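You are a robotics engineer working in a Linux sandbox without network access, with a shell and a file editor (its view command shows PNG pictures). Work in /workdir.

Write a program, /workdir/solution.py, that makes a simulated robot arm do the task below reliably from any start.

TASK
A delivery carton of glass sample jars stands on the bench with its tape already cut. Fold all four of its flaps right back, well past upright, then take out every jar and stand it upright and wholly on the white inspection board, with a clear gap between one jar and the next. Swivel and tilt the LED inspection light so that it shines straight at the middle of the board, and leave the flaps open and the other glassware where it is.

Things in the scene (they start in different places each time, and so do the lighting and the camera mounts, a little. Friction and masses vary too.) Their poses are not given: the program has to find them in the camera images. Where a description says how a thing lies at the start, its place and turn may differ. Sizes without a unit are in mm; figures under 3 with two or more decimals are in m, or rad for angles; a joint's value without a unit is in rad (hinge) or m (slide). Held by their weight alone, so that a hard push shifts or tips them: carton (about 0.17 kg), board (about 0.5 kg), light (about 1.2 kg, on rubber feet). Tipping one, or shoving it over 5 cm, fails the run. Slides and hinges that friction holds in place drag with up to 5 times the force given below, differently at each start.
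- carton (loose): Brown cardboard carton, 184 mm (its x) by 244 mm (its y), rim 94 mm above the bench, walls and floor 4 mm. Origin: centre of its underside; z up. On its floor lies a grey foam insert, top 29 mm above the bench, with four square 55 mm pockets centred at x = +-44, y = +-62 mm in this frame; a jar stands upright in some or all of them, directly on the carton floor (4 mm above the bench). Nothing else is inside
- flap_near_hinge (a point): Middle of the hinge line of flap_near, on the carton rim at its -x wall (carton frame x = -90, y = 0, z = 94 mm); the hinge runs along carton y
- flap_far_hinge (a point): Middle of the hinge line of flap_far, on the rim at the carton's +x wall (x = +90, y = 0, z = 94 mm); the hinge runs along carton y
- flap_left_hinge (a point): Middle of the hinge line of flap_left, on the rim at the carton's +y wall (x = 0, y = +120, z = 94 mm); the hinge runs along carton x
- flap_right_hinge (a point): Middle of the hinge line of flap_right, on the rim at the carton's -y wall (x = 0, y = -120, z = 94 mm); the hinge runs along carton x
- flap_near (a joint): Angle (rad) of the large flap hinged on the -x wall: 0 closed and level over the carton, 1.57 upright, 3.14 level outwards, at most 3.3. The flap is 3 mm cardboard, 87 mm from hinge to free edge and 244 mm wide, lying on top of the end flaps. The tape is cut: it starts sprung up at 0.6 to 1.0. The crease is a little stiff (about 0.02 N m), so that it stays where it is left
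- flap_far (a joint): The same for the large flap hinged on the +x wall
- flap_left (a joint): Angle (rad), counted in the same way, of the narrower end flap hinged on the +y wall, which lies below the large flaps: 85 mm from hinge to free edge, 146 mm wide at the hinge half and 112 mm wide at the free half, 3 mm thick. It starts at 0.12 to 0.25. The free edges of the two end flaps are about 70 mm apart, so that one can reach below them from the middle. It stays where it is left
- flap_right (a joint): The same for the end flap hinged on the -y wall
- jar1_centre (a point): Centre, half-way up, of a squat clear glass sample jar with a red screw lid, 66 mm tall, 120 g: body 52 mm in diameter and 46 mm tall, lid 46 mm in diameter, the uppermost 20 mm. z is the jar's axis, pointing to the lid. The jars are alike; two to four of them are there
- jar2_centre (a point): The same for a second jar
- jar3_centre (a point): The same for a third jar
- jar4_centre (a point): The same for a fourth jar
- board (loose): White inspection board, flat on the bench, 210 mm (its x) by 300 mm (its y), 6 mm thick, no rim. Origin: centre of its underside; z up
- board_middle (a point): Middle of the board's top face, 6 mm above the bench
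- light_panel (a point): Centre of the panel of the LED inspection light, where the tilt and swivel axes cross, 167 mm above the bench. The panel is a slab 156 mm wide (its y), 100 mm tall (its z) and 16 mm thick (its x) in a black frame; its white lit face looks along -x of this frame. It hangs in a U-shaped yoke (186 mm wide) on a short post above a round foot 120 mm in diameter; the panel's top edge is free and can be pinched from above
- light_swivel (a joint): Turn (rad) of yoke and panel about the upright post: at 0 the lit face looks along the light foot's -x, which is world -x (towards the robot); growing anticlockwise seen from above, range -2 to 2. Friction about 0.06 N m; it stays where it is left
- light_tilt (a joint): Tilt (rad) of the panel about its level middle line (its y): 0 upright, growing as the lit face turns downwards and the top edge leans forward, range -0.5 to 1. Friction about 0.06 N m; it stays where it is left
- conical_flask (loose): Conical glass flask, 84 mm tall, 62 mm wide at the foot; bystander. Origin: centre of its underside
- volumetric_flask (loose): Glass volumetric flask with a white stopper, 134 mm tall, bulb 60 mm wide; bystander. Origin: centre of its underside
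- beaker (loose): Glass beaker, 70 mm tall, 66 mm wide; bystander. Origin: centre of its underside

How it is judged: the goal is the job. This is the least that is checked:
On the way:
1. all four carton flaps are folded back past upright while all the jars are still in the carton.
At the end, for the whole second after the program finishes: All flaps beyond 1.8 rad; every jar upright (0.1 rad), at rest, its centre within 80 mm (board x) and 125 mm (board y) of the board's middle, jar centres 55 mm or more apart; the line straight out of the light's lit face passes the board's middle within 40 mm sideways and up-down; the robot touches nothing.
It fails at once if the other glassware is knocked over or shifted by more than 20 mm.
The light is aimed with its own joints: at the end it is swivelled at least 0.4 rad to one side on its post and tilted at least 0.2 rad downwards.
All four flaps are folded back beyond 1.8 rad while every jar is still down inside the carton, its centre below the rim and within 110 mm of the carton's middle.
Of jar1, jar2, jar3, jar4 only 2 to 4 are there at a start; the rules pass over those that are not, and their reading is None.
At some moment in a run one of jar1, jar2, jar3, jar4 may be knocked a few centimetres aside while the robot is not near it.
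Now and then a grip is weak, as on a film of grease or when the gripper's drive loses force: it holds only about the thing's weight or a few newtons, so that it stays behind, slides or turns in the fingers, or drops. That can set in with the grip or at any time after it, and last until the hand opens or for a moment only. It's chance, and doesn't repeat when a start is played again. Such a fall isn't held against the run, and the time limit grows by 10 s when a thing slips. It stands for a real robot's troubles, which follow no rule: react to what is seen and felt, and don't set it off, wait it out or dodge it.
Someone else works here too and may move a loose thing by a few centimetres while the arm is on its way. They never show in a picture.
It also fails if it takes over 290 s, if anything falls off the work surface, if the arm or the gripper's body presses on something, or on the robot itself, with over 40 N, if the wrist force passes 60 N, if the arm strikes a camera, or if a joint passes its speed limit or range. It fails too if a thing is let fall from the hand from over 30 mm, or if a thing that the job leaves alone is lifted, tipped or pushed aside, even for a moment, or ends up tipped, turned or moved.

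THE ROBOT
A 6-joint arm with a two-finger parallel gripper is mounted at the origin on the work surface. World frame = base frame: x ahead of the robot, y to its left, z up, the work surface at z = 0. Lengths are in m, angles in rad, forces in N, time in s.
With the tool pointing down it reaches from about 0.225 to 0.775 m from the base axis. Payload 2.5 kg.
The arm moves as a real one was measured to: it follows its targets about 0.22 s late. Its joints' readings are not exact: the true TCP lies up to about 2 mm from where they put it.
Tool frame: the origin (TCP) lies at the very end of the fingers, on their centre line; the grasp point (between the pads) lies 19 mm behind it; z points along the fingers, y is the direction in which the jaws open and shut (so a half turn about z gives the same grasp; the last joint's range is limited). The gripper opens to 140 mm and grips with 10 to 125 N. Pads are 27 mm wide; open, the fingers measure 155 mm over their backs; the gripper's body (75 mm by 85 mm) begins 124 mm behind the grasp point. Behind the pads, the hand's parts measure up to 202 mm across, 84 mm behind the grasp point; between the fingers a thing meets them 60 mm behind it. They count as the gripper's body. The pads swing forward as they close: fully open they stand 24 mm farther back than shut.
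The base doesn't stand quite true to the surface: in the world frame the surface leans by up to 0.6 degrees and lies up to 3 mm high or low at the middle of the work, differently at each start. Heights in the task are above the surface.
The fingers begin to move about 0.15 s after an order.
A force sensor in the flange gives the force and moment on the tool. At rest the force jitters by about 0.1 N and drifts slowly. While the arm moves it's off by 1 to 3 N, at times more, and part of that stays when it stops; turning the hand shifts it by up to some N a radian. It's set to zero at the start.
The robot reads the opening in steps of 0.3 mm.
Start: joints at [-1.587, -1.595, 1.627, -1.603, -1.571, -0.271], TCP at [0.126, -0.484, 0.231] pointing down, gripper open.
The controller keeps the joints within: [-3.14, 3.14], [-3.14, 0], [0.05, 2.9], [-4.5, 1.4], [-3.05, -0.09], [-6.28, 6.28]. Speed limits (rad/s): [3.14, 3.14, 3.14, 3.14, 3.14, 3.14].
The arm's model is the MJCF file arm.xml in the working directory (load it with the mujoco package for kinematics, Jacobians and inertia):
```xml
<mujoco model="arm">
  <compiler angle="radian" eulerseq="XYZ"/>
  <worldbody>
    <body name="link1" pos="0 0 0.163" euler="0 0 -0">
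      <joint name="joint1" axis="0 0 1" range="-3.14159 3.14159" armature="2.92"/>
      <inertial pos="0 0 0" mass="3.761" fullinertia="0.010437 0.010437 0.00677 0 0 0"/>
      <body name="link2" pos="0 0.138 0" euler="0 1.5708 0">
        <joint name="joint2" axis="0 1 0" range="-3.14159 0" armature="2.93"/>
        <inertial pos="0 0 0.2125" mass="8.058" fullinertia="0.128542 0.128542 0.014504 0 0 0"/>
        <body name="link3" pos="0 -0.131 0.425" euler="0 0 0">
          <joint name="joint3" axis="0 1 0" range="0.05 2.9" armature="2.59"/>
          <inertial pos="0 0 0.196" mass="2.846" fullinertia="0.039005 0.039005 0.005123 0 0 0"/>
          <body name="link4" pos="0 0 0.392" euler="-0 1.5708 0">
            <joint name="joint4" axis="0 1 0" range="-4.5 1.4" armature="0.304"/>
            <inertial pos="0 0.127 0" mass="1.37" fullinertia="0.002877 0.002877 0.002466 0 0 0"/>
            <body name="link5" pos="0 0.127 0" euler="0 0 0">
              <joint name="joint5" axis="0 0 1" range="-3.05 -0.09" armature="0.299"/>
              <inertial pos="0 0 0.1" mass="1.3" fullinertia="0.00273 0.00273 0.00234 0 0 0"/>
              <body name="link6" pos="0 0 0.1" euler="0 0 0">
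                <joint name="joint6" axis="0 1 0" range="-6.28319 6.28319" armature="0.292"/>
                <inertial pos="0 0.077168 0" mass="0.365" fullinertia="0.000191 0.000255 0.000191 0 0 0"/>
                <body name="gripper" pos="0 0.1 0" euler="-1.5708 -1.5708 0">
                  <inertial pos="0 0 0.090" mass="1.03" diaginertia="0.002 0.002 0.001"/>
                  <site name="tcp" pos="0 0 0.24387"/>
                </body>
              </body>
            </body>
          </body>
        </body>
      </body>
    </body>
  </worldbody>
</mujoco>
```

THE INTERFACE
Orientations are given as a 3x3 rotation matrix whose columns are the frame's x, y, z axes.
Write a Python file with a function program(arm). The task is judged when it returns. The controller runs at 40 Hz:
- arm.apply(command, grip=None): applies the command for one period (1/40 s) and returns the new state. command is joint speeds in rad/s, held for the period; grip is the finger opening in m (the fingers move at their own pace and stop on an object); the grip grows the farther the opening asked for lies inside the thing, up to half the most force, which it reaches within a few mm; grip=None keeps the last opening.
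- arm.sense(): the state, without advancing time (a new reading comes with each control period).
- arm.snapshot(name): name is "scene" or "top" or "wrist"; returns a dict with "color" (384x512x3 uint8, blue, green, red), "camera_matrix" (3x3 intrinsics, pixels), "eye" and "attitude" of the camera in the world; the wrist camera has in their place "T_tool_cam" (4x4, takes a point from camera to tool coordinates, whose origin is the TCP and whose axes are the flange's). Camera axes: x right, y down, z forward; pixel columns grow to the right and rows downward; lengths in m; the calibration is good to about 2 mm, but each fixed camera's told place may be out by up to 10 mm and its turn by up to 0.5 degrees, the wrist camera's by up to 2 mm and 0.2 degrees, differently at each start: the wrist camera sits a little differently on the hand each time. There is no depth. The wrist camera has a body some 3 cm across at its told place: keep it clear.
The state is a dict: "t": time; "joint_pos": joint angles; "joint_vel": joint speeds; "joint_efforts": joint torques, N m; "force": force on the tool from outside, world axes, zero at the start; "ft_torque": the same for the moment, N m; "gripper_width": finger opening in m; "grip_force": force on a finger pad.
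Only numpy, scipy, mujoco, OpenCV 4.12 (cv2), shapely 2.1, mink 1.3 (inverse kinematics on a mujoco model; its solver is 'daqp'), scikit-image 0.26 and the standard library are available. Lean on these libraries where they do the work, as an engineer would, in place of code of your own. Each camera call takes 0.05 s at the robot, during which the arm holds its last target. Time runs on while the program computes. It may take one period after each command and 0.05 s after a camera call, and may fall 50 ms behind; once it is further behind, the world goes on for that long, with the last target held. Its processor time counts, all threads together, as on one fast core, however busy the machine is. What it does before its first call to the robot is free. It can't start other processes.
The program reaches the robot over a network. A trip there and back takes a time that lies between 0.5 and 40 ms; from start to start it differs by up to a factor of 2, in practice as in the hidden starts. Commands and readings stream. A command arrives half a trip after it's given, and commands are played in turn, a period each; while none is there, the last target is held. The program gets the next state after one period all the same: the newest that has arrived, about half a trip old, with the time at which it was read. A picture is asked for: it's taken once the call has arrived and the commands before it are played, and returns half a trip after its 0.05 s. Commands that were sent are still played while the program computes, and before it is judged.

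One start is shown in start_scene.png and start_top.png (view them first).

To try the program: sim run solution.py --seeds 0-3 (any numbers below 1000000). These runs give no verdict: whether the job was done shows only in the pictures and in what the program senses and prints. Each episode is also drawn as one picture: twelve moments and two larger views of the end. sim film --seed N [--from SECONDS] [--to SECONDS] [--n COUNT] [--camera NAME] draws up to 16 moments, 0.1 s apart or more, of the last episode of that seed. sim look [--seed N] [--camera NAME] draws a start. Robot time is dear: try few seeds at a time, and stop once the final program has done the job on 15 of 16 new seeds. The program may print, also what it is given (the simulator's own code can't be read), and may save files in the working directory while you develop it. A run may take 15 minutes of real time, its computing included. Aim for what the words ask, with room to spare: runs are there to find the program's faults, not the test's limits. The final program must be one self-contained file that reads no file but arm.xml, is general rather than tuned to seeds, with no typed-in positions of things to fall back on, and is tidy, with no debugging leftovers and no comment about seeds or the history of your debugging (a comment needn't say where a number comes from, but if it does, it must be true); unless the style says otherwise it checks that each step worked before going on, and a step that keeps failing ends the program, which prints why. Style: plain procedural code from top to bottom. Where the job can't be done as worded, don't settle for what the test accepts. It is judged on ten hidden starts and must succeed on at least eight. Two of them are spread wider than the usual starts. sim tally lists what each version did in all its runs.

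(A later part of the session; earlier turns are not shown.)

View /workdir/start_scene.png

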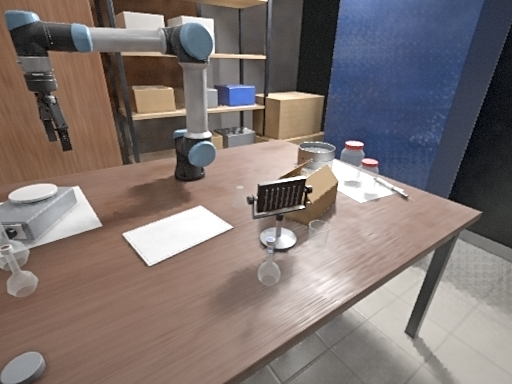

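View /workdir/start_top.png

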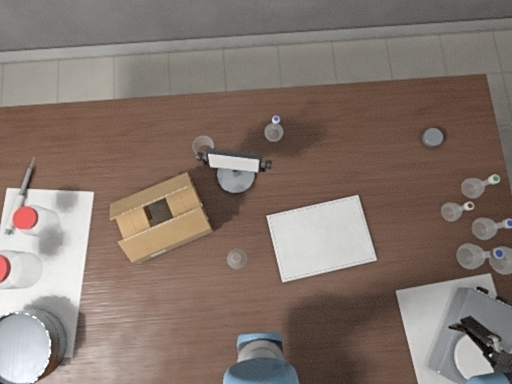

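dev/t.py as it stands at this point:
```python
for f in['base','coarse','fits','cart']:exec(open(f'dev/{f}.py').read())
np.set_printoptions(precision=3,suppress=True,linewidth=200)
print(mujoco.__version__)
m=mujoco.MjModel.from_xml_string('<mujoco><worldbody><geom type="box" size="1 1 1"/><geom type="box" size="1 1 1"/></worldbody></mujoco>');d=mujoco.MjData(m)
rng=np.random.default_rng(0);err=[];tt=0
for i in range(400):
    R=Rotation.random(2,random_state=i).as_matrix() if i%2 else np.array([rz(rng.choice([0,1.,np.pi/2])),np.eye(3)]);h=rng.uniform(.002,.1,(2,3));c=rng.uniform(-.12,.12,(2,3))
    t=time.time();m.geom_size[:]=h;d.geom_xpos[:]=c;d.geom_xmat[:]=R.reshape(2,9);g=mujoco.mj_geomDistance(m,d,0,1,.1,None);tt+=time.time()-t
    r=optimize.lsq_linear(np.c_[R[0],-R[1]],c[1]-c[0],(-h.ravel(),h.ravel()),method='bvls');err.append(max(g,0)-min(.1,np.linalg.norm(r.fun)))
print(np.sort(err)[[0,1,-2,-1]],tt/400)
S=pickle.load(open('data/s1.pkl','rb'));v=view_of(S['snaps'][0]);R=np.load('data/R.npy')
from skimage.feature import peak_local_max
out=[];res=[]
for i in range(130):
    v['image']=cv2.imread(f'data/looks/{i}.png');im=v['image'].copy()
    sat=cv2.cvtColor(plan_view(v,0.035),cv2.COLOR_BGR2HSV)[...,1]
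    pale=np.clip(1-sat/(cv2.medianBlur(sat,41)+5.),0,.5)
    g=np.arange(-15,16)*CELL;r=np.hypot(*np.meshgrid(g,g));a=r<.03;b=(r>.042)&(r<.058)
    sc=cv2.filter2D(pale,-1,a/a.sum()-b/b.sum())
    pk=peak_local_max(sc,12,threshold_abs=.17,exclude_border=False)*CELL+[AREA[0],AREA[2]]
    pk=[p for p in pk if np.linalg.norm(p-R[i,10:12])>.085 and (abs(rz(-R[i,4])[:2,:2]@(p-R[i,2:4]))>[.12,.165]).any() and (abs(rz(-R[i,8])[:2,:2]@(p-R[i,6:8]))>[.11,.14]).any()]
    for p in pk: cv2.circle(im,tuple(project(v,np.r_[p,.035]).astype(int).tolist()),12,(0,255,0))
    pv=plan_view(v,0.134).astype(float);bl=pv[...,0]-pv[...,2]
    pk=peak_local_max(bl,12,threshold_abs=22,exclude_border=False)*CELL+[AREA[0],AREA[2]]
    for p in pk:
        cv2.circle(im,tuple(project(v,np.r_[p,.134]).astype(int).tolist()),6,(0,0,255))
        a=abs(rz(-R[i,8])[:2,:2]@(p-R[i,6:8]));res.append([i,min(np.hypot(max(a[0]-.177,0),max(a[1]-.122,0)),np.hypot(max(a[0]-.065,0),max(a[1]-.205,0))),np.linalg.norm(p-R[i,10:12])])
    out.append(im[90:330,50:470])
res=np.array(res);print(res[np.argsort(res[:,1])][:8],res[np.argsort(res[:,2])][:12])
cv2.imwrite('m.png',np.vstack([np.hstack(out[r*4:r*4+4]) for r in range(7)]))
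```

```bash
cd /workdir; cat > solution.py <<'EOF'
"""Open a carton, stand its sample jars on the inspection board and aim the light at the board.

The top camera finds things roughly; the wrist camera measures each one again just before it is
touched and checks the result afterwards.  Lengths are in m, angles in rad, forces in N.
"""
import cv2
import mink
import mujoco
import numpy as np
import shapely
from scipy import ndimage, optimize
from scipy.spatial.transform import Rotation, Slerp
from skimage.feature import peak_local_max

# Robot
DT = 1 / 40
OPEN, SHUT = 0.14, 0.0
FAST, SLOW = 0.5, 0.09            # TCP speeds
TURN_SPEED, JOINT_SPEED = 2.0, 2.0
SAFE_Z = 0.27                     # TCP height that clears everything in the work area
MARGIN = 0.012                    # clearance wanted when choosing among poses
# Parts of the wrist picture that the open hand leaves free, and the hand at any opening.
FREE_OPEN = shapely.Polygon([(0, 0), (511, 0), (511, 265), (470, 250), (380, 210), (370, 270),
                             (405, 295), (330, 370), (200, 370), (118, 290), (155, 270),
                             (155, 210), (50, 245), (0, 265)])
FREE_ALWAYS = shapely.box(0, 0, 511, 203)

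# Carton: x, y, z, yaw and the four flap angles.  Flaps: facing, hinge offset, length.
RIM = 0.094
FLAPS = [(np.pi, 0.090, 0.087), (0.0, 0.090, 0.087),
         (np.pi / 2, 0.120, 0.085), (-np.pi / 2, 0.120, 0.085)]
FLAP_NAMES = ["near", "far", "left", "right"]
END_FLAP_SHUT = 0.12
FOLDS = [2.5, 2.3, 3.17, 2.1]     # by preference; a flap folded flat passes under the light's yoke
POCKETS = np.array([[x, y, 0.004] for x in (-0.044, 0.044) for y in (-0.062, 0.062)])

# Jars
JAR_RADIUS, JAR_HEIGHT, LID_RADIUS, LID_HEIGHT = 0.026, 0.066, 0.023, 0.020
JAR_GRIP_Z = 0.031                # TCP above the jar's underside
JAR_OPENING, JAR_SQUEEZE = 0.078, 0.03
CARRY_Z = 0.215

# Board: x, y, z, yaw.  Light: x, y, z, swivel, tilt.
BOARD_TOP = 0.006
SPOTS = np.array([[x, y] for x in (-0.042, 0.042) for y in (-0.068, 0.068)])
PANEL_Z = 0.167
AIM_TOLERANCE = 0.018

# Plan view of the bench made from the top camera.
CELL = 0.004
PLAN_X, PLAN_Y = np.arange(0.10, 0.95, CELL), np.arange(-0.62, 0.62, CELL)

MODEL = mujoco.MjModel.from_xml_path("arm.xml")
KINEMATICS = mink.Configuration(MODEL)
TCP_TASK = mink.FrameTask("tcp", "site", position_cost=1.0, orientation_cost=0.3)
JOINT_LIMITS = [mink.ConfigurationLimit(MODEL)]

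robot = {}   # the arm, its joint target and the wrist camera's mount
scene = {}   # latest estimates: carton, board, light, glass, jars


# ---------------------------------------------------------------- geometry

def rot(axes, *angles):
    return Rotation.from_euler(axes, angles if len(axes) > 1 else angles[0]).as_matrix()


def pose(position, rotation=np.eye(3)):
    T = np.eye(4)
    T[:3, :3], T[:3, 3] = rotation, position
    return T


def frame_of(thing):
    return pose(thing[:3], rot("z", thing[3]))


def panel_frame(light):
    return pose(light[:3] + [0, 0, PANEL_Z], rot("ZY", light[3], -light[4]))


def to_world(T, points):
    return np.asarray(points) @ T[:3, :3].T + T[:3, 3]


def to_local(T, points):
    return (np.asarray(points) - T[:3, 3]) @ T[:3, :3]


def down(yaw):
    """Tool pointing down, with the wrist camera on the side that yaw points to."""
    return rot("z", yaw) @ np.diag([1.0, -1.0, -1.0])


def at_height(T, z):
    return pose([T[0, 3], T[1, 3], z], T[:3, :3])


def backed_off(T, distance):
    return T @ pose([0, 0, -distance])


def turn_between(A, B):
    return Rotation.from_matrix(A[:3, :3].T @ B[:3, :3]).magnitude()


def wrap(angle):
    return (angle + np.pi) % (2 * np.pi) - np.pi


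def rectangle(half_x, half_y, z=0.0):
    return np.array([[half_x, half_y, z], [-half_x, half_y, z],
                     [-half_x, -half_y, z], [half_x, -half_y, z]])


def circle(radius, z, count=24):
    a = np.linspace(0, 2 * np.pi, count, endpoint=False)
    return np.c_[radius * np.cos(a), radius * np.sin(a), np.full(count, z)]


def grid(xs, ys, zs, step=0.012):
    """Points filling the box that spans the three ranges."""
    axes = [np.linspace(a, b, int(np.ceil(abs(b - a) / step)) + 1) for a, b in (xs, ys, zs)]
    return np.stack(np.meshgrid(*axes), axis=-1).reshape(-1, 3)


# ---------------------------------------------------------------- clearances

def solid(T, centre, half, round_=False):
    """A box, or a cylinder about z, placed in frame T."""
    return T @ pose(centre), np.array(half), round_


def gap(points, solids):
    """Least distance from the points to the solids, negative inside one."""
    least = 1.0
    low, high = points.min(axis=0), points.max(axis=0)
    for T, half, round_ in solids:
        if np.linalg.norm(T[:3, 3] - np.clip(T[:3, 3], low, high)) > np.linalg.norm(half) + 0.04:
            continue
        p = abs(to_local(T, points))
        if round_:
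            p[:, 0], p[:, 1] = np.hypot(p[:, 0], p[:, 1]), 0
        d = p - half
        least = min(least, (np.linalg.norm(d.clip(0), axis=1) + d.max(axis=1).clip(None, 0)).min())
    return least


def hand_points(poses, opening):
    """Points on the fingers, links, body and camera of the hand at each of the poses."""
    y = opening / 2
    tip = np.sqrt(0.1 ** 2 - (y - 0.005) ** 2) - 0.1
    knuckle = max(0.065, y + 0.031)
    side = [grid((-0.0135, 0.0135), (y, y + 0.0075), (tip - 0.07, tip)),
            grid((-0.019, 0.019), (y, y + 0.031), (tip - 0.1, tip - 0.072), 0.02),
            grid((-0.019, 0.019), (knuckle - 0.02, knuckle), (-0.18, -0.135), 0.025),
            grid((-0.038, 0.038), (0.02, 0.043), (-0.26, -0.143), 0.04)]
    camera = grid((0.06, 0.095), (-0.02, 0.02), (-0.24, -0.205), 0.02)
    points = np.vstack(side + [part * [1, -1, 1] for part in side] + [camera])
    return np.vstack([to_world(T, points) for T in poses])


def flap_frame(carton, k):
    """Origin at the middle of the hinge, x out of the carton, z up."""
    facing, offset, _ = FLAPS[k]
    return frame_of(carton) @ pose([0, 0, 0], rot("z", facing)) @ pose([offset, 0, RIM])


def flap_plate(carton, k, angle):
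    """Frame of the flap itself: x runs from the hinge to the free edge."""
    return flap_frame(carton, k) @ pose([0, 0, 0], rot("y", angle - np.pi))


def flap_parts(k):
    """The flap as rectangles: from and to along it, and half the width."""
    return [(0, 0.087, 0.122)] if k < 2 else [(0, 0.0425, 0.073), (0.0425, 0.085, 0.056)]


def flap_points(carton, k, angles):
    points = np.vstack([grid((a, b), (-w, w), (0, 0)) for a, b, w in flap_parts(k)])
    return np.vstack([to_world(flap_plate(carton, k, angle), points) for angle in angles])


def carton_solids(carton):
    solids = []
    for k in range(4):
        solids.append(solid(flap_frame(carton, k), [0, 0, -RIM / 2],
                            [0.002, 0.122 if k < 2 else 0.092, RIM / 2]))
        solids += [solid(flap_plate(carton, k, carton[4 + k]), [(a + b) / 2, 0, 0],
                         [(b - a) / 2, w, 0.002]) for a, b, w in flap_parts(k)]
    return solids


def light_solids(light, swivels=None):
    """The light, with its head at each of the swivel angles."""
    foot = frame_of(light)
    solids = [solid(foot, [0, 0, 0.008], [0.06, 0.06, 0.008], True),
              solid(foot, [0, 0, 0.055], [0.017, 0.017, 0.055], True)]
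    for swivel in [light[3]] if swivels is None else swivels:
        turned = np.r_[light[:3], swivel, light[4]]
        solids += [solid(frame_of(turned), [0, 0, 0.145], [0.009, 0.093, 0.036]),
                   solid(frame_of(turned), [0, 0, PANEL_Z], [0.015, 0.110, 0.015]),
                   solid(panel_frame(turned), [0.002, 0, 0], [0.011, 0.078, 0.05])]
    return solids


def jar_solids(jars):
    half = [JAR_RADIUS, JAR_RADIUS, JAR_HEIGHT / 2]
    return [solid(jar, [0, 0, JAR_HEIGHT / 2], half, True) for jar in jars]


def glass_solids():
    bodies = [solid(pose([*xy, 0]), [0, 0, 0.04], [0.035, 0.035, 0.04], True)
              for xy in scene["glass"]]
    return bodies + [solid(pose([*xy, 0]), [0, 0, 0.068], [0.015, 0.015, 0.068], True)
                     for xy in scene["necks"]]


def obstacles(jars):
    return (carton_solids(scene["carton"]) + light_solids(scene["light"]) + glass_solids()
            + jar_solids(jars))


def sweep(start, end, step=0.12):
    return np.linspace(start, end, int(abs(end - start) / step) + 2)


# ---------------------------------------------------------------- motion

def forward(q):
    KINEMATICS.update(np.asarray(q))
    return KINEMATICS.get_transform_frame_to_world("tcp", "site").as_matrix()


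def here():
    return forward(robot["q"])


def inverse(T, q):
    """Joint angles near q that put the TCP at T, or None."""
    KINEMATICS.update(q)
    TCP_TASK.set_target(mink.SE3.from_matrix(T))
    for _ in range(25):
        if np.linalg.norm(TCP_TASK.compute_error(KINEMATICS)) < 5e-5:
            return KINEMATICS.q.copy()
        step = mink.solve_ik(KINEMATICS, [TCP_TASK], 1.0, "daqp", 1e-6, limits=JOINT_LIMITS)
        KINEMATICS.integrate_inplace(step / max(1.0, abs(step).max() / 0.5), 1.0)
    return None


def posture(T):
    """Elbow-up joint angles for T, well away from a stretched or folded arm, or None."""
    bearing = np.arctan2(T[1, 3], T[0, 3]) - 0.28
    spin = bearing - np.arctan2(T[1, 0] + T[0, 1], T[0, 0] - T[1, 1])
    spin = robot["q"][5] + wrap(spin - robot["q"][5])
    if abs(spin) > 4.5:
        spin = wrap(spin)
    q = inverse(T, np.array([bearing, -1.5, 1.6, -1.67, -1.57, spin]))
    return q if q is not None and 0.3 < q[2] < 2.6 and -2.7 < q[4] < -0.45 else None


def reachable(*poses):
    return all(posture(T) is not None for T in poses)


def step(q, grip=None):
    speed = np.clip((q - robot["q"]) / DT, -2.5, 2.5)
    robot["q"] = robot["q"] + speed * DT
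    return robot["arm"].apply(speed, grip)


def wait(seconds, grip=None):
    for _ in range(round(seconds / DT)):
        state = step(robot["q"], grip)
    return state


def settle():
    """Wait until the arm has caught up with its target."""
    for _ in range(40):
        state = step(robot["q"])
        if abs(state["joint_pos"] - robot["q"]).max() < 0.001:
            break
    return state


def trajectory(legs):
    """Smooth joint targets, one a period, along straight legs given as (pose, speed)."""
    times, joints, start = [0.0], [robot["q"]], here()
    for goal, speed in legs:
        length, turn = np.linalg.norm(goal[:3, 3] - start[:3, 3]), turn_between(start, goal)
        count = int(max(length / 0.02, turn / 0.1)) + 1
        turning = Slerp([0, 1], Rotation.from_matrix([start[:3, :3], goal[:3, :3]]))
        period = max(length / speed, turn / min(TURN_SPEED, 8 * speed), 1e-4) / count
        for s in np.arange(1, count + 1) / count:
            T = pose(start[:3, 3] * (1 - s) + goal[:3, 3] * s, turning(s).as_matrix())
            q = inverse(T, joints[-1])
            if q is None:
                raise RuntimeError(f"the arm cannot reach {T[:3, 3].round(3)}")
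            times.append(times[-1] + max(period, abs(q - joints[-1]).max() / JOINT_SPEED))
            joints.append(q)
        start = goal
    window = np.hanning(17 if max(speed for _, speed in legs) > 0.2 else 9)
    ticks = np.arange(-len(window) + 2, times[-1] / DT + len(window)) * DT
    return np.transpose([np.convolve(np.interp(ticks, times, column), window / window.sum(), "valid")
                         for column in np.transpose(joints)])


def move(legs, grip=None, limit=15.0, alarm=None):
    """Follow the legs.  Stops and returns False on a push over the limit or on alarm(state)."""
    path = trajectory(legs)
    first = robot["arm"].sense()
    start = forward(first["joint_pos"])
    for i in range(len(path) + 40):
        state = step(path[min(i, len(path) - 1)], grip)
        # The force reading's zero shifts as the hand turns.
        allowed = limit + 12 * min(turn_between(start, forward(state["joint_pos"])), 2.0)
        if np.linalg.norm(state["force"] - first["force"]) > allowed or (alarm and alarm(state)):
            for _ in range(8):
                step(state["joint_pos"])
            settle()
            return False
        if i >= len(path) and abs(state["joint_pos"] - path[-1]).max() < 0.001:
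            break
    return True


def travel(goal, grip=None):
    """Go to a pose by way of the safe height."""
    start = here()
    over = [at_height(T, max(T[2, 3], SAFE_Z)) for T in (start, goal)]
    ends = inverse(over[0], robot["q"]), posture(over[1])
    if ends[0] is None or ends[1] is None:
        raise RuntimeError(f"no way for the arm to {goal[:3, 3].round(3)}")
    between = [forward(q) for q in np.linspace(*ends, 9)]
    legs = [(at_height(T, max(T[2, 3], SAFE_Z)), FAST) for T in between] + [(goal, 0.3)]
    if grip is not None and start[2, 3] < SAFE_Z - 0.03:
        move(legs[:1], limit=30.0)
    if not move(legs, grip, limit=25.0):
        raise RuntimeError("the arm met something on its way")


# ---------------------------------------------------------------- cameras

def picture(name="wrist"):
    state = robot["arm"].sense()
    shot = robot["arm"].snapshot(name)
    if name == "wrist":
        robot["mount"] = shot["T_tool_cam"]
        camera = forward(state["joint_pos"]) @ shot["T_tool_cam"]
    else:
        camera = pose(shot["eye"], shot["attitude"])
    return {"image": shot["color"], "K": shot["camera_matrix"], "camera": camera,
            "free": FREE_OPEN if state["gripper_width"] > OPEN - 0.005 else FREE_ALWAYS}


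def project(view, points):
    p = to_local(view["camera"], points) @ view["K"].T
    return p[..., :2] / p[..., 2:]


def back_project(view, pixel, z):
    eye = view["camera"][:3, 3]
    ray = view["camera"][:3, :3] @ np.linalg.solve(view["K"], [*pixel, 1.0])
    return eye + ray * (z - eye[2]) / ray[2]


def silhouette(view, points):
    return shapely.convex_hull(shapely.multipoints(project(view, points)))


def look_pose(target, distance, yaw, lean):
    """Hand pose that shows the target in the part of the picture above the fingers."""
    R = rot("ZY", yaw, -lean) @ down(0)
    sight = R @ robot["mount"][:3, :3] @ [0, -0.14, 0.99]
    return pose(target - distance * sight - R @ robot["mount"][:3, 3], R)


def look(target, distance, yaw, leans):
    """Take a wrist picture of the target with the first of the leans that the arm can reach."""
    for lean in leans:
        T = look_pose(np.asarray(target), distance, yaw, lean)
        if reachable(T, at_height(T, max(T[2, 3], SAFE_Z))):
            travel(T, OPEN)
            return picture()
    raise RuntimeError(f"the wrist camera cannot get a view of {np.round(target, 3)}")


def hue_saturation_value(image):
    """Hue in degrees from -180 to 180, red at 0; saturation and value from 0 to 1."""
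    smooth = cv2.GaussianBlur(image.astype(np.float32) / 255, (0, 0), 0.7)
    hue, saturation, value = cv2.split(cv2.cvtColor(smooth, cv2.COLOR_BGR2HSV))
    return (hue + 180) % 360 - 180, saturation, value


def cardboard(image):
    """Pixels that are distinctly more yellow than the bench."""
    hue, saturation, value = hue_saturation_value(image)
    bench = np.percentile(hue[(saturation > 0.25) & (value > 0.25)], 30)
    return ((hue > bench + 5) & (hue < bench + 40) & (saturation > 0.16)
            & (saturation * value > 0.07))


# ---------------------------------------------------------------- first survey, from the top camera

def plan_view(view, z):
    x, y = np.meshgrid(PLAN_X, PLAN_Y, indexing="ij")
    pixels = project(view, np.dstack([x, y, np.full_like(x, z)])).astype(np.float32)
    return cv2.remap(cv2.GaussianBlur(view["image"], (0, 0), 0.8), pixels, None, cv2.INTER_LINEAR)


def shape_response(image, inside, around, yaw=0.0):
    """Mean of the image inside a shape less its mean around it, for every place of the shape."""
    x, y = np.mgrid[-50:51, -50:51] * CELL
    u, v = x * np.cos(yaw) + y * np.sin(yaw), y * np.cos(yaw) - x * np.sin(yaw)
    inner = inside(u, v)
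    ring = around(u, v) & ~inner
    return cv2.filter2D(image.astype(np.float32), -1, inner / inner.sum() - ring / ring.sum(),
                        borderType=cv2.BORDER_CONSTANT)


def find_shape(name, mask, inside, around, yaws):
    responses = np.array([shape_response(mask, inside, around, yaw) for yaw in yaws])
    k, row, column = np.unravel_index(responses.argmax(), responses.shape)
    if responses.max() < 0.35:
        raise RuntimeError(f"the top camera does not show the {name}")
    return np.array([PLAN_X[row], PLAN_Y[column], 0.0, yaws[k]])


def find_peaks(image, threshold):
    peaks = peak_local_max(image, 12, threshold_abs=threshold, exclude_border=False)
    return np.c_[PLAN_X[peaks[:, 0]], PLAN_Y[peaks[:, 1]]]


def survey():
    """Rough places of the board, carton, light and glassware."""
    view = picture("top")
    yaws = np.arange(-1.55, 1.6, 0.07)

    def box(a, b):
        return lambda u, v: (abs(u) < a) & (abs(v) < b)

    def disc(radius, cut=1.0):
        return lambda u, v: (np.hypot(u, v) < radius) & (u < cut)

    _, saturation, value = hue_saturation_value(plan_view(view, BOARD_TOP))
    white = (saturation < 0.18) & (value > 1.35 * np.median(value))
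    scene["board"] = find_shape("board", white, box(0.105, 0.15), box(0.125, 0.17), yaws)

    brown = cardboard(plan_view(view, 0.11))
    carton = find_shape("carton", brown, box(0.095, 0.125), box(0.125, 0.155), yaws)
    scene["carton"] = np.r_[carton, 0.8, 0.8, END_FLAP_SHUT, END_FLAP_SHUT]

    # Only the near half of the light's foot shows; the panel hides the rest.
    blue, _, red = cv2.split(plan_view(view, 0.012).astype(np.float32))
    foot = find_shape("light", blue > 0.92 * red, disc(0.06, 0.01), disc(0.08, 0.0), [0.0])
    scene["light"] = np.r_[foot, 0.0]

    # Glass shows as a pale disc on the bench, and the tall flask's stopper has a blue top.
    _, saturation, _ = hue_saturation_value(plan_view(view, 0.035))
    usual = cv2.medianBlur((saturation * 255).astype(np.uint8), 41) / 255
    pale = np.clip(1 - saturation / (usual + 0.02), 0, 0.5)
    known = shapely.union_all([
        silhouette(view, to_world(frame_of(scene["board"]), rectangle(0.115, 0.16))),
        silhouette(view, to_world(frame_of(carton), rectangle(0.1, 0.13, RIM))),
        silhouette(view, to_world(frame_of(foot), np.r_[rectangle(0.02, 0.1, PANEL_Z),
                                                        circle(0.07, 0)]))])
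    scene["glass"] = [xy for xy in find_peaks(shape_response(pale, disc(0.03), disc(0.055)), 0.15)
                      if not known.contains(shapely.Point(project(view, [*xy, 0.035])))]
    blue, _, red = cv2.split(plan_view(view, 0.134).astype(np.float32))
    scene["necks"] = [xy for xy in find_peaks(blue - red, 22) if np.linalg.norm(xy) > 0.3]


# ---------------------------------------------------------------- board and light: edge fits

def edge_samples(corners, spacing):
    """Points along a polygon: each point, one just ahead of it and one out along the normal."""
    points, ahead = [], []
    for a, b in zip(corners, np.roll(corners, -1, axis=0)):
        length = np.linalg.norm(b - a)
        count = max(1, round(length / spacing))
        points.append(a + (np.arange(count)[:, None] + 0.5) / count * (b - a))
        ahead.append(points[-1] + 1e-3 * (b - a) / length)
    normal = np.cross(corners[1] - corners[0], corners[2] - corners[1])
    points = np.vstack(points)
    return np.stack([points, np.vstack(ahead), points + normal / np.linalg.norm(normal)])


BOARD_EDGE = edge_samples(rectangle(0.105, 0.15, BOARD_TOP), 0.012)
FOOT_EDGE = edge_samples(circle(0.0595, 0.011, 40), 0.01)
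LIT_FACE_EDGE = edge_samples(rectangle(0.0428, 0.0705, 0.008) @ rot("y", -np.pi / 2).T, 0.008)


def board_edges(boards):
    turns = Rotation.from_euler("z", boards[:, 3:4]).as_matrix()
    return np.einsum("sij,knj->skni", turns, BOARD_EDGE) + boards[:, None, None, :3]


def light_edges(lights):
    turns = Rotation.from_euler("ZY", lights[:, 3:5] * [1, -1]).as_matrix()
    face = np.einsum("sij,knj->skni", turns, LIT_FACE_EDGE) + [0, 0, PANEL_Z]
    foot = np.broadcast_to(FOOT_EDGE, (len(lights), *FOOT_EDGE.shape))
    return np.concatenate([face, foot], axis=2) + lights[:, None, None, :3]


def fit_edges(view, edges_of, guess, spread):
    """Place a model of bright faces on the picture.  Returns it and the share of edge found."""
    brightness = np.log(view["image"][..., 0].astype(np.float32) + 25)

    def cost(offsets, slopes):
        edges = edges_of(guess + offsets.T.reshape(-1, len(guess)) * spread)
        facing = ((edges[:, 2] - edges[:, 0]) * (view["camera"][:3, 3] - edges[:, 0])).sum(-1) > 0
        pixels = project(view, edges[:, :2])
        along = pixels[:, 1] - pixels[:, 0]
        along /= np.linalg.norm(along, axis=2, keepdims=True) + 1e-9
        gx, gy = [ndimage.map_coordinates(slope, [pixels[:, 0, :, 1], pixels[:, 0, :, 0]], order=1)
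                  for slope in slopes]
        return -(facing * np.tanh((gx * along[..., 1] - gy * along[..., 0]) / 0.2)).mean(axis=1)

    offset = np.zeros(len(guess))
    for blur, reach in ((2.0, 1.0), (0.9, 0.2)):
        smooth = cv2.GaussianBlur(brightness, (0, 0), blur) * blur / 8
        result = optimize.differential_evolution(
            cost, np.c_[offset - reach, offset + reach], x0=offset, seed=0, popsize=20, maxiter=70,
            args=([cv2.Sobel(smooth, -1, 1, 0), cv2.Sobel(smooth, -1, 0, 1)],), tol=0.002,
            recombination=0.9, vectorized=True, updating="deferred", polish=False)
        offset = result.x
    return guess + offset * spread, -result.fun


def look_at_board():
    for _ in range(3):
        old = scene["board"]
        view = look(old[:3], 0.53, old[3], (0.1, 0.3, -0.1))
        board, found = fit_edges(view, board_edges, old * [1, 1, 0, 1], [0.07, 0.07, 0.012, 0.4])
        if found > 0.4:
            scene["board"] = board
            return view
    raise RuntimeError("the wrist camera does not show the board")


def look_at_light():
    """Measure the light from in front, where its lit face and its foot both show."""
    for lower in (0.0, 0.1, -0.1):
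        old = scene["light"]
        lean = np.clip(0.7 + 0.5 * old[4], 0.7, 0.95) + lower
        view = look(old[:3] + [0, 0, 0.14], 0.43, old[3], (lean, lean - 0.1, lean - 0.2))
        light, found = fit_edges(view, light_edges, old * [1, 1, 0, 1, 1],
                                 [0.06, 0.06, 0.01, 0.8, 0.5])
        if found > 0.4:
            scene["light"] = light
            return
    raise RuntimeError("the wrist camera does not show the light's face and foot")


# ---------------------------------------------------------------- carton: silhouette fit

def flap_outline(k):
    side = [(x, w, 0) for a, b, w in flap_parts(k) for x in (a, b)]
    return np.array(side + [(x, -w, 0) for x, w, _ in side[::-1]])


def carton_misfit(view):
    """A function giving the share by which a carton's silhouette differs from the picture."""
    contours, _ = cv2.findContours(cardboard(view["image"]).astype(np.uint8), cv2.RETR_EXTERNAL,
                                   cv2.CHAIN_APPROX_SIMPLE)
    seen = shapely.union_all([shapely.Polygon(c[:, 0]).buffer(-0.3).simplify(0.7)
                              for c in contours if cv2.contourArea(c) > 150]) & view["free"]
    body = np.r_[rectangle(0.092, 0.122), rectangle(0.092, 0.122, RIM)]
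    outlines = [flap_outline(k) for k in range(4)]

    def misfit(carton):
        T = frame_of(carton)
        flaps = [shapely.Polygon(project(view, to_world(flap_plate(carton, k, carton[4 + k]),
                                                        outlines[k]))).buffer(0) for k in range(4)]
        model = shapely.union_all([silhouette(view, to_world(T, body))] + flaps) & view["free"]
        # Anything may show through the carton's mouth.
        mouth = silhouette(view, to_world(T, rectangle(0.085, 0.115, RIM)))
        return ((model ^ seen) - mouth).area / max(model.area, 1.0)
    return misfit


def fit_carton(misfit, guess, free):
    scale = np.eye(8)[free] * [0.01, 0.01, 0.005, 0.05, 0.15, 0.15, 0.15, 0.15]
    result = optimize.minimize(lambda u: misfit(guess + u @ scale), np.zeros(len(free)),
                               method="Powell", options={"xtol": 0.02, "ftol": 0.005})
    return guess + result.x @ scale, result.fun


def look_at_carton(touched=(), measure_height=False):
    """Measure the carton from above.  Touched flaps may stand at any angle."""
    for _ in range(3):
        old = scene["carton"]
        view = look(old[:3] + [0, 0, 0.1], 0.44, old[3], (0.1, 0.3, -0.1))
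        misfit = carton_misfit(view)
        carton, _ = fit_carton(misfit, old, [0, 1, 3])
        for k in touched:
            angles = np.arange(END_FLAP_SHUT, 3.3, 0.1)
            costs = [misfit(np.r_[carton[:4 + k], a, carton[5 + k:]]) + 1e-3 * a for a in angles]
            carton[4 + k] = angles[np.argmin(costs)]
        # An end flap shows in the silhouette only once it is near upright.
        flaps = [4 + k for k in range(4) if k < 2 or carton[4 + k] > 1.4]
        scene["carton"], error = fit_carton(misfit, carton,
                                            [0, 1, 3] + flaps + [2] * measure_height)
        if error < 0.12 and np.linalg.norm(scene["carton"][:2] - old[:2]) < 0.03:
            return view
        touched = range(4)
    raise RuntimeError("the carton does not look as it should in the wrist camera")


def carton_has_moved():
    old = scene["carton"]
    misfit = carton_misfit(picture())
    new, error = fit_carton(misfit, old, [0, 1, 3])
    shift = np.linalg.norm(new[:2] - old[:2]) + 0.1 * abs(new[3] - old[3])
    return shift > 0.008 and error < 0.6 * misfit(old)


# ---------------------------------------------------------------- the light

def aim():
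    """Swivel and tilt that point the lit face at the middle of the board."""
    x, y, z = scene["light"][:3] + [0, 0, PANEL_Z] - scene["board"][:3] - [0, 0, BOARD_TOP]
    return np.arctan2(y, x), np.arctan2(z, np.hypot(x, y))


def aim_error():
    middle = to_local(panel_frame(scene["light"]), scene["board"][:3] + [0, 0, BOARD_TOP])
    return np.hypot(middle[1], middle[2]) if middle[0] < 0 else np.inf


def panel_grip(light, side):
    """Hand pose that pinches the panel's top edge."""
    return panel_frame(light) @ pose([0, 0, 0.02], down(side * np.pi / 2))


def turn_light(swivel, tilt):
    """Pinch the panel and turn it about the light's own axes."""
    light = scene["light"]
    side = 1 if swivel < light[3] else -1
    exact = panel_grip(light, side)
    # At full stretch the hand cannot lean back as far as the panel; closing then rights the panel.
    for extra in np.arange(0, 0.5, 0.04):
        held = light + [0, 0, 0, 0, extra]
        grip = backed_off(pose(backed_off(exact, 0.015)[:3, 3], panel_grip(held, side)[:3, :3]),
                          -0.015)
        if reachable(grip, backed_off(grip, 0.045)):
            break
    travel(pose(backed_off(grip, 0.085)[:3, 3], down(light[3] + side * np.pi / 2)), OPEN)
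    check, _ = fit_edges(picture(), light_edges, light, [0.06, 0.06, 0, 0, 0])
    if np.linalg.norm(check[:2] - light[:2]) > 0.008:
        print("the light has moved")
        return
    if move([(backed_off(grip, 0.045), 0.15), (grip, SLOW)], 0.07, limit=10.0):
        wait(0.35, 0.028)
        for opening in np.linspace(0.028, 0.012, 16):
            wait(DT, opening)
        width = wait(0.4)["gripper_width"]
        goal = np.r_[light[:3], swivel, tilt]
        legs = [(panel_grip(between, side), 0.075) for between in np.linspace(held, goal, 12)]
        move(legs, limit=22.0, alarm=lambda state: abs(state["gripper_width"] - width) > 0.006)
        R = forward(robot["arm"].sense()["joint_pos"])[:3, :3] @ down(side * np.pi / 2).T
        scene["light"] = np.r_[light[:3], Rotation.from_matrix(R).as_euler("ZYX")[:2] * [1, -1]]
        for opening in np.linspace(width, width + 0.008, 8):
            wait(DT, opening)
        wait(0.5, 0.07)
    clear = backed_off(here(), 0.045)
    upright = pose([*clear[:2, 3], SAFE_Z], down(scene["light"][3] + side * np.pi / 2))
    move([(clear, 0.15), (upright, 0.3)], limit=30.0)


def aim_light():
    for _ in range(5):
        look_at_light()
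        if aim_error() < AIM_TOLERANCE:
            print(f"light aimed within {1000 * aim_error():.0f} mm of the board's middle")
            return
        turn_light(*aim())
    raise RuntimeError("the light will not stay aimed at the board")


# ---------------------------------------------------------------- the flaps

def fold_pose(carton, k, angle, depth, clear=0.0):
    """Pose of the shut fingers that bear on the flap's inner side, depth past its free edge.

    A large flap is met upright, edge-on through the slit; an end flap is met leaning, from below.
    """
    length = FLAPS[k][2]
    if k < 2:
        lean, half, spin = np.interp(angle, [1.3, 2.5], [0, 0.5]), 0.0075, (k - 0.5) * np.pi
    else:
        lean, half, spin = 0.6, 0.0135, 0.0
    across, _, up = rot("y", -lean).T
    along = np.array([-np.cos(angle), 0, np.sin(angle)])
    onward = np.array([np.sin(angle), 0, np.cos(angle)])
    if angle + lean < np.pi / 2:
        tip = length * along - depth * up - half * across
    else:
        tip = (length - depth) * along - half * abs(across @ onward) * onward
    return flap_frame(carton, k) @ pose(tip - clear * across, rot("y", -lean) @ down(spin))


def plan_flaps():
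    """Choose how far to fold each flap, and where the light's head must stand meanwhile."""
    carton, light = scene["carton"], scene["light"]
    necks = [s for s in glass_solids() if s[1][2] > RIM / 2]
    as_is = np.vstack([flap_points(carton, k, [carton[4 + k]]) for k in range(4)])
    neck_points = [to_world(T, circle(half[0], half[2] - 0.01, 8)) for T, half, _ in necks]
    picking = hand_points([frame_of(carton) @ pose(p + [0, 0, JAR_GRIP_Z], down(np.pi))
                           for p in POCKETS], JAR_OPENING)
    options = {}
    for k in range(4):
        for end in FOLDS:
            end_angle = max(end, carton[4 + k]) if end < 3 else end
            points = flap_points(carton, k, [end_angle])
            swept = points
            if carton[4 + k] < end - 0.2:
                angles = sweep(max(carton[4 + k], 1.5), end)
                hand = hand_points([fold_pose(carton, k, a, 0.014) for a in angles[::-3]], SHUT)
                swept = np.r_[flap_points(carton, k, angles), hand]
            options[k, end] = points, swept, min(gap(swept, necks), MARGIN - 0.002 * (end < 2.2))

    best = None
    for park in light[3] + np.array(sorted(np.arange(-2.4, 2.5, 0.2).round(1), key=abs)):
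        if abs(park) > 1.6:
            continue
        parked = light_solids(light, [park])
        aiming = light_solids(light, sweep(park, aim()[0]))
        least = min(MARGIN, gap(picking, parked) + 0.005)
        if park != light[3]:
            least = min(least, gap(np.vstack([as_is] + neck_points),
                                   light_solids(light, sweep(light[3], park))))
        ends = []
        for k in range(4):
            gaps = [min(cap, gap(swept, parked), gap(points, aiming))
                    for points, swept, cap in (options[k, end] for end in FOLDS)]
            ends.append(FOLDS[np.argmax(gaps)])
            least = min(least, max(gaps))
        if best is None or least > best[0] + 0.002:
            best = least, park, ends
        if best[0] > MARGIN - 0.002:
            break
    return best[1:]


def fold_flap(k, end):
    carton = scene["carton"]
    start = carton[4 + k] if k < 2 or carton[4 + k] > 1.4 else END_FLAP_SHUT
    slit = 0.18 - 0.087 * (np.cos(carton[4]) + np.cos(carton[5]))
    clear = min(0.015, (slit - 0.015) / 2) if k < 2 else 0.009
    entry = fold_pose(carton, k, start, 0.021, clear)
    hover = backed_off(entry, 0.06)
    travel(hover, SHUT)
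    if carton_has_moved():
        print("the carton has moved")
        return
    # The fingers draw back a little as they go, so that their friction lifts the flap.
    legs = [(fold_pose(carton, k, a, np.interp(a - start, [0, 0.7], [0.021, 0.014])), 0.08)
            for a in sweep(start, end)]
    if move([(entry, SLOW)], limit=7.0):
        move(legs, limit=10.0)
    move([(backed_off(here(), 0.05), 0.2)], limit=30.0)
    carton[4 + k] = end


def open_carton():
    tries = [0] * 4
    parkings = 0
    look_at_carton(measure_height=True)
    while True:
        park, ends = plan_flaps()
        angles = scene["carton"][4:]
        todo = [k for k in range(4) if angles[k] < max(ends[k] - 0.25, 2.0) and tries[k] < 4]
        if not todo:
            break
        if abs(park - scene["light"][3]) > 0.1 and parkings < 2:
            print("turning the light's head out of the flaps' way")
            parkings += 1
            look_at_light()
            turn_light(park, scene["light"][4])
            look_at_light()
            look_at_carton()
            continue
        k = todo[0]
        if k >= 2 and min(angles[:2]) < 1.9:
            break
        tries[k] += 1
        fold_flap(k, ends[k])
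        look_at_carton(touched=[k])
    if min(angles) < 1.95:
        raise RuntimeError(f"the {FLAP_NAMES[np.argmin(angles)]} flap will not fold back")
    print("flaps folded back to", angles.round(2))


# ---------------------------------------------------------------- the jars

LID = np.r_[circle(LID_RADIUS, JAR_HEIGHT - LID_HEIGHT), circle(LID_RADIUS, JAR_HEIGHT)]


def red_blobs(view, least_area=60):
    hue, saturation, value = hue_saturation_value(view["image"])
    red = (hue > -25) & (hue < 6) & (saturation > 0.35) & (value > 0.15)
    red = cv2.morphologyEx(red.astype(np.uint8), cv2.MORPH_OPEN, np.ones((2, 2), np.uint8))
    contours, _ = cv2.findContours(red, cv2.RETR_EXTERNAL, cv2.CHAIN_APPROX_SIMPLE)
    return [shapely.multipoints(c[:, 0] - 0.5).convex_hull.buffer(0.5) for c in contours
            if cv2.contourArea(c) > least_area]


def overlap(a, b):
    return (a & b).area / (a | b).area


def in_carton(point):
    return (abs(to_local(frame_of(scene["carton"]), point)[:2]) < [0.092, 0.122]).all()


def on_board(point, inset=0.0):
    return (abs(to_local(frame_of(scene["board"]), point)[:2]) < np.array([0.105, 0.15]) - inset).all()


def floor_under(point):
    if in_carton(point):
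        return scene["carton"][2] + 0.004
    if on_board(point):
        return scene["board"][2] + BOARD_TOP
    return (scene["carton"][2] + scene["board"][2]) / 2


def standing_jars(view):
    """Poses of the jars whose lids show as those of upright jars."""
    jars = []
    for blob in red_blobs(view):
        lid_z = JAR_HEIGHT - LID_HEIGHT / 2
        floor = floor_under(back_project(view, blob.centroid.coords[0], lid_z))
        jar = pose(back_project(view, blob.centroid.coords[0], floor + lid_z) - [0, 0, lid_z])
        if overlap(blob, silhouette(view, to_world(jar, LID))) > 0.75:
            jars.append(jar)
    return jars


def best_jar_grip(base, others):
    """The roomiest hand pose round a jar standing at base, and its clearance."""
    solids = obstacles(others)
    bearing = np.arctan2(base[1], base[0])
    choices = []
    for yaw in np.arange(-np.pi, np.pi, np.pi / 12):
        T = pose(base + [0, 0, JAR_GRIP_Z], down(yaw))
        room = gap(hand_points([backed_off(T, h) for h in (0, 0.04, 0.08)], JAR_OPENING), solids)
        choices.append((min(room, MARGIN) - 0.002 * abs(wrap(yaw - bearing)), room, T))
    return max(choices, key=lambda choice: choice[0])[:0:-1]


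def free_spot(others):
    """A place on the board with room for a jar and the hand, far from the carton if possible."""
    board = frame_of(scene["board"])
    places = np.r_[SPOTS, grid((-0.05, 0.05), (-0.095, 0.095), (0, 0), 0.025)[:, :2]]
    choices = []
    for xy in places:
        base = to_world(board, [*xy, BOARD_TOP])
        spacing = min([np.linalg.norm(jar[:2, 3] - base[:2]) for jar in others], default=1.0)
        merit = (10 * min(spacing, 0.078) - np.linalg.norm(SPOTS - xy, axis=1).min()
                 + 0.02 * np.linalg.norm(base[:2] - scene["carton"][:2]))
        choices.append((merit, base))
    best = None
    for _, base in sorted(choices, key=lambda choice: -choice[0])[:6]:
        grip, room = best_jar_grip(base, others)
        if (best is None or room > best[1]) and reachable(grip, at_height(grip, SAFE_Z)):
            best = grip, room
            if room > MARGIN:
                break
    if best is None:
        raise RuntimeError("there is no free place on the board within reach")
    return best[0]


def jar_gone(state):
    return state["gripper_width"] < 0.04


def pick_jar(jar, others):
    """Grip a standing jar and lift it clear.  Returns whether it came along."""
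    grip, _ = best_jar_grip(jar[:3, 3], others)
    travel(at_height(grip, 0.14), OPEN if False else JAR_OPENING)
    again = [j for j in standing_jars(picture()) if np.linalg.norm(j[:2, 3] - jar[:2, 3]) < 0.008]
    if not again:
        print("the jar is not where it was")
        return False
    grip[:2, 3] = again[0][:2, 3]
    if not move([(backed_off(grip, 0.05), 0.15), (grip, 0.07)], limit=8.0):
        print("the fingers met something beside the jar")
        move([(at_height(here(), 0.14), 0.2)], limit=40.0)
        return False
    for opening in np.linspace(0.06, 0.044, 12):
        wait(DT, opening)
    wait(0.3, JAR_SQUEEZE)
    picture()
    move([(backed_off(grip, 0.03), SLOW)], alarm=jar_gone)
    picture()
    return move([(at_height(grip, CARRY_Z), 0.25)], alarm=jar_gone)


def carry(goal, others):
    """Take the jar to a pose, low and round the light and the glassware rather than over them."""
    start = here()
    a, b = start[:2, 3], goal[:2, 3]
    aside = np.array([b[1] - a[1], a[0] - b[0]]) / (np.linalg.norm(b - a) + 1e-6)
    keep_off = ([(scene["light"][:2], 0.21, 10), (np.zeros(2), 0.3, 10)]
                + [(xy, 0.1, 1) for xy in scene["glass"]])
    routes = []
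    for offset in np.arange(-0.24, 0.25, 0.03):
        middle = (a + b) / 2 + offset * aside
        route = np.r_[np.linspace(a, middle, 7), np.linspace(middle, b, 7)[1:]]
        cost = sum(weight * (radius - np.linalg.norm(route - xy, axis=1)).clip(0).sum()
                   for xy, radius, weight in keep_off)
        routes.append((cost + 0.2 * abs(offset), route))
    route = min(routes, key=lambda choice: choice[0])[1]
    turning = [forward(q)[:3, :3] for q in np.linspace(robot["q"], posture(goal), len(route))]
    solids = obstacles(others)
    jar = grid((-0.026, 0.026), (-0.026, 0.026), (0, 0.05), 0.026)
    poses = []
    for xy, R in zip(route, turning):
        for z in np.arange(goal[2, 3], SAFE_Z + 0.04, 0.02):
            T = pose([*xy, z], R)
            if gap(np.r_[hand_points([T], 0.052), to_world(T, jar)], solids) > 0.02:
                break
        poses.append(T)
    heights = ndimage.maximum_filter1d([start[2, 3]] + [T[2, 3] for T in poses[1:]], 3)
    legs = [(at_height(T, z), 0.3) for T, z in zip(poses, heights)] + [(goal, 0.2)]
    return move(legs, limit=20.0, alarm=jar_gone)


def place_jar(others):
    """Stand the held jar on the board.  Returns whether it was set down."""
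    grip = free_spot(others)
    if not carry(at_height(grip, 0.15) @ pose([-0.07, 0, 0]), others):
        return False
    view = picture()
    if not carry(at_height(grip, 0.14), others):
        return False
    if not move([(backed_off(grip, 0.008), SLOW)], limit=6.0, alarm=jar_gone):
        print("early")
    wait(0.1)
    move([(backed_off(grip, -0.008), 0.012)], limit=3.0)
    print("touch", here()[2, 3] - grip[2, 3])
    for opening in np.linspace(0.05, 0.06, 6):
        wait(DT, opening)
    wait(0.4, JAR_OPENING)
    move([(at_height(here(), 0.14), 0.2)], limit=30.0)
    return True


def move_jars():
    placed = []
    for _ in range(10):
        waiting = [j for j in standing_jars(look_at_carton()) if in_carton(j[:3, 3])]
        print(len(waiting), "in carton", [to_local(frame_of(scene["carton"]), j[:3, 3]).round(4) for j in waiting])
        if not waiting:
            return
        if pick_jar(waiting[0], waiting[1:] + placed):
            place_jar(waiting[1:] + placed)
        placed = [j for j in standing_jars(look_at_board()) if on_board(j[:3, 3])]
        print(len(placed), "on board", [to_local(frame_of(scene["board"]), j[:3, 3]).round(4) for j in placed])


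def program(arm):
    robot.update(arm=arm, q=np.array(arm.sense()["joint_pos"]))
    try:
        picture()
        survey()
        look_at_board()
        look_at_light()
        open_carton()
        move_jars()
        aim_light()
    except RuntimeError as reason:
        print("stopped:", reason)
EOF
cat > dev/hook.py <<'EOF'

# ---- development recorder
import pickle as _pk, copy as _cp, builtins as _bi, traceback as _tb, hashlib as _hl
_L={'steps':[],'views':[],'events':[]}
np.set_printoptions(precision=3,suppress=True,linewidth=200)
def print(*a):
    t=robot['arm'].sense()['t']; _bi.print(f'{t:6.1f}',*a)
_step=step
def step(q,grip=None):
    s=_step(q,grip); _L['steps'].append(np.r_[s['t'],s['joint_pos'],robot['q'],s['force'],s['ft_torque'],s['gripper_width'],s['grip_force'],-1 if grip is None else grip]); return s
_picture=picture
def picture(name='wrist'):
    import sys
    v=_picture(name); f=sys._getframe(1); who=f.f_code.co_name
    if who=='look': who=f.f_back.f_code.co_name
    _L['views'].append(dict(v,t=robot['arm'].sense()['t'],who=who,name=name,scene=_cp.deepcopy(scene),width=robot['arm'].sense()['gripper_width'])); return v
def _trace(n,show):
    f=globals()[n]
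    def g(*a,**k):
        r=f(*a,**k); s=show(r,a)
        _L['events'].append((robot['arm'].sense()['t'],n,s))
        if s is not None: print(n,s)
        return r
    globals()[n]=g
_trace('look_at_carton',lambda r,a:scene['carton'].copy())
_trace('look_at_light',lambda r,a:(scene['light'].copy(),np.round(aim(),2)))
_trace('look_at_board',lambda r,a:scene['board'].copy())
_trace('fold_flap',lambda r,a:a)
_trace('move',lambda r,a:None if r else ('ABORT',here()[:3,3]))
_program=program
def program(arm):
    try: _program(arm)
    except Exception: _bi.print(_tb.format_exc())
    try:
        c=_L['views'][2]['scene']['carton']; n='data/run_%d_%d.pkl'%(c[0]*1000,c[1]*1000)
        _L['steps']=np.array(_L['steps']);_L['scene']=scene; _pk.dump(_L,open(n,'wb')); print('saved',n)
    except Exception: _bi.print(_tb.format_exc())
EOF
cat > dev/go.sh <<'EOF'
#!/bin/bash
cd /workdir; cat solution.py dev/hook.py ${EXTRA:-} > dev/run.py; sim run dev/run.py --seeds $1
EOF
chmod +x dev/go.sh
cat > dev/t.py <<'EOF'
import sys;sys.path.insert(0,'.')
import solution as s, pickle,glob,time,numpy as np
from solution import *
np.set_printoptions(precision=3,suppress=True,linewidth=200)
S=pickle.load(open('data/s1.pkl','rb'));t=S['snaps'][0]
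robot['q']=np.array([-1.587,-1.595,1.627,-1.603,-1.571,-0.271]);robot['mount']=S['snaps'][2]['T_tool_cam']
for i in range(130):
    s.picture=lambda n:dict(image=cv2.imread(f'data/looks/{i}.png'),K=t['camera_matrix'],camera=pose(t['eye'],t['attitude']))
    survey();scene['light'][3:]=np.random.default_rng(i).uniform([-.45,-.25],[.45,.05])
    t0=time.time();park,ends=plan_flaps();dt=time.time()-t0
    c=scene['carton']
    bad=[(k,a) for k in range(4) for a in (0.3,1.5,ends[k]) if not reachable(fold_pose(c,k,a,.014),at_height(fold_pose(c,k,a,.014),SAFE_Z))]
    l=scene['light'];sw,ti=aim()
    lk=[reachable(look_pose(l[:3]+[0,0,.14],.43,a,b)) for a,b in[(0,.7),(sw,.95)]]
    if park!=l[3] or ends!=[2.5]*4 or bad or not all(lk):print(i,l,round(park,2),round(sw,2),ends,bad,lk,round(dt,2))
EOF
python dev/t.py
```

```text
6 [ 0.612  0.06   0.     0.034 -0.147] -0.37 1.27 [2.5, 3.17, 2.5, 3.17] [] [True, True] 0.18
7 [ 0.704 -0.02   0.     0.113  0.019] 0.11 -1.17 [2.5, 3.17, 2.5, 2.5] [] [True, True] 0.06
10 [ 0.684 -0.064  0.     0.41  -0.188] -0.59 0.62 [2.5, 3.17, 2.5, 3.17] [] [True, True] 0.21
13 [0.696 0.004 0.    0.328 0.007] 0.33 -0.93 [2.5, 2.5, 2.3, 2.5] [] [True, True] 0.04
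16 [ 0.672 -0.124  0.     0.06  -0.121] 0.06 -1.2 [2.5, 3.17, 2.5, 2.5] [] [True, True] 0.04
17 [ 0.68  -0.004  0.     0.311 -0.202] 0.31 0.91 [2.5, 2.5, 2.5, 3.17] [] [True, True] 0.03
18 [ 0.724  0.032  0.    -0.091 -0.035] -0.09 -1.09 [2.5, 2.5, 3.17, 2.5] [] [True, True] 0.04
20 [ 0.656 -0.048  0.    -0.198 -0.112] -0.2 -0.98 [2.5, 2.5, 3.17, 2.5] [] [True, True] 0.06
21 [ 0.62  -0.012  0.     0.253 -0.068] 0.25 1.0 [2.5, 2.1, 2.5, 2.5] [] [True, True] 0.5
22 [ 0.696 -0.02   0.    -0.12  -0.19 ] -0.12 -0.67 [2.5, 3.17, 2.5, 2.5] [] [True, True] 0.03
23 [ 0.696  0.096  0.     0.175 -0.058] -0.03 1.18 [2.5, 3.17, 2.5, 2.5] [] [True, True] 0.07
25 [ 0.712 -0.124  0.    -0.305 -0.25 ] -0.31 0.61 [2.5, 2.5, 2.5, 3.17] [] [True, True] 0.05
27 [ 0.74   0.06   0.     0.178 -0.156] 0.38 -0.74 [2.5, 3.17, 2.5, 2.5] [] [True, True] 0.1
29 [ 0.66   0.012  0.    -0.405 -0.098] -0.4 0.8 [2.5, 3.17, 2.5, 2.5] [] [True, True] 0.04
34 [ 0.684  0.076  0.    -0.446  0.012] -0.45 1.4 [2.5, 3.17, 2.5, 2.5] [] [True, True] 0.05
40 [ 0.704  0.     0.     0.207 -0.042] 0.21 -1.04 [2.5, 3.17, 2.5, 2.5] [] [True, True] 0.04
47 [ 0.664  0.048  0.     0.218 -0.024] -0.18 1.4 [2.5, 3.17, 2.5, 2.5] [] [True, True] 0.11
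48 [ 0.708 -0.152  0.    -0.101 -0.071] -0.5 0.28 [2.5, 3.17, 2.5, 2.5] [] [True, True] 0.1
49 [ 0.64  -0.052  0.    -0.123 -0.072] -0.52 1.1 [2.5, 2.5, 2.5, 3.17] [] [True, True] 0.11
50 [0.704 0.1   0.    0.259 0.   ] 0.06 1.14 [2.5, 3.17, 2.5, 2.5] [] [True, True] 0.06
56 [ 0.68  -0.036  0.     0.204 -0.245] -1.0 1.4 [2.5, 3.17, 2.5, 3.17] [] [True, True] 0.37
57 [ 0.676 -0.068  0.     0.166 -0.11 ] -0.43 1.03 [2.5, 3.17, 2.5, 2.5] [] [True, True] 0.47
62 [ 0.712  0.08   0.     0.098 -0.026] 0.1 -0.93 [2.5, 2.5, 2.3, 2.5] [] [True, True] 0.05
64 [ 0.692  0.004  0.     0.399 -0.093] 0.4 -0.91 [2.5, 3.17, 2.5, 2.5] [] [True, True] 0.07
67 [ 0.652 -0.128  0.    -0.077 -0.212] -0.08 -1.45 [2.5, 2.5, 3.17, 2.5] [] [True, True] 0.04
71 [ 0.636  0.048  0.    -0.222 -0.092] -0.22 1.21 [2.5, 3.17, 2.5, 3.17] [] [True, True] 0.04
75 [ 0.596 -0.068  0.    -0.258 -0.204] -0.26 0.91 [2.5, 2.5, 2.5, 2.3] [] [True, True] 0.04
78 [ 0.676 -0.064  0.    -0.073  0.025] -0.07 -1.05 [2.5, 3.17, 2.5, 2.5] [] [True, True] 0.06
82 [0.744 0.072 0.    0.448 0.006] 0.45 -1.11 [2.5, 3.17, 2.5, 2.5] [] [True, True] 0.05
84 [0.724 0.044 0.    0.209 0.02 ] 0.41 0.95 [2.5, 2.5, 2.5, 3.17] [] [True, True] 0.07
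85 [ 0.6   -0.032  0.    -0.41  -0.108] -0.21 -1.28 [2.5, 2.5, 3.17, 2.5] [] [True, True] 0.07
86 [ 0.672 -0.012  0.     0.104 -0.197] 0.1 1.25 [2.5, 2.5, 2.5, 3.17] [] [True, True] 0.05
87 [ 0.72  -0.124  0.     0.064 -0.015] 0.26 -1.08 [2.5, 3.17, 3.17, 2.5] [] [True, True] 0.09
88 [ 0.656  0.096  0.    -0.264 -0.039] -0.26 -1.59 [2.5, 2.5, 2.5, 2.5] [] [True, False] 0.03
93 [ 0.596  0.06   0.     0.437 -0.087] 0.44 -1.07 [2.5, 2.5, 3.17, 2.5] [] [True, True] 0.07
95 [ 0.708 -0.068  0.     0.037  0.024] 0.04 -0.76 [2.5, 3.17, 2.5, 2.5] [] [True, True] 0.06
100 [ 0.688 -0.052  0.     0.301 -0.071] 0.3 0.87 [2.5, 2.5, 2.5, 3.17] [] [True, True] 0.05
107 [ 0.724  0.092  0.     0.134 -0.107] -0.47 1.23 [2.5, 3.17, 2.5, 3.17] [] [True, True] 0.17
111 [ 0.624 -0.008  0.    -0.312 -0.199] -0.31 1.28 [2.5, 3.17, 2.5, 3.17] [] [True, True] 0.06
112 [ 0.728  0.04   0.    -0.345  0.003] -0.35 0.79 [2.5, 2.3, 2.5, 2.5] [] [True, True] 0.04
113 [ 0.648  0.008  0.    -0.386 -0.205] -0.59 0.91 [2.5, 3.17, 2.5, 3.17] [] [True, True] 0.1
115 [ 0.612 -0.112  0.     0.182 -0.069] 0.18 -1.59 [2.5, 2.5, 3.17, 2.5] [] [True, True] 0.04
120 [ 0.62  -0.064  0.     0.318 -0.233] 0.72 1.05 [2.5, 2.5, 2.5, 2.5] [] [True, True] 0.1
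123 [ 0.716 -0.072  0.     0.164 -0.234] 0.16 -1.3 [2.5, 3.17, 2.5, 2.5] [] [True, True] 0.06
127 [ 0.692 -0.06   0.    -0.394 -0.187] -0.39 0.56 [2.5, 3.17, 2.5, 2.5] [] [True, True] 0.04
128 [ 0.656  0.108  0.     0.143 -0.108] 0.14 -1.09 [2.5, 2.5, 2.3, 2.5] [] [True, True] 0.04
```

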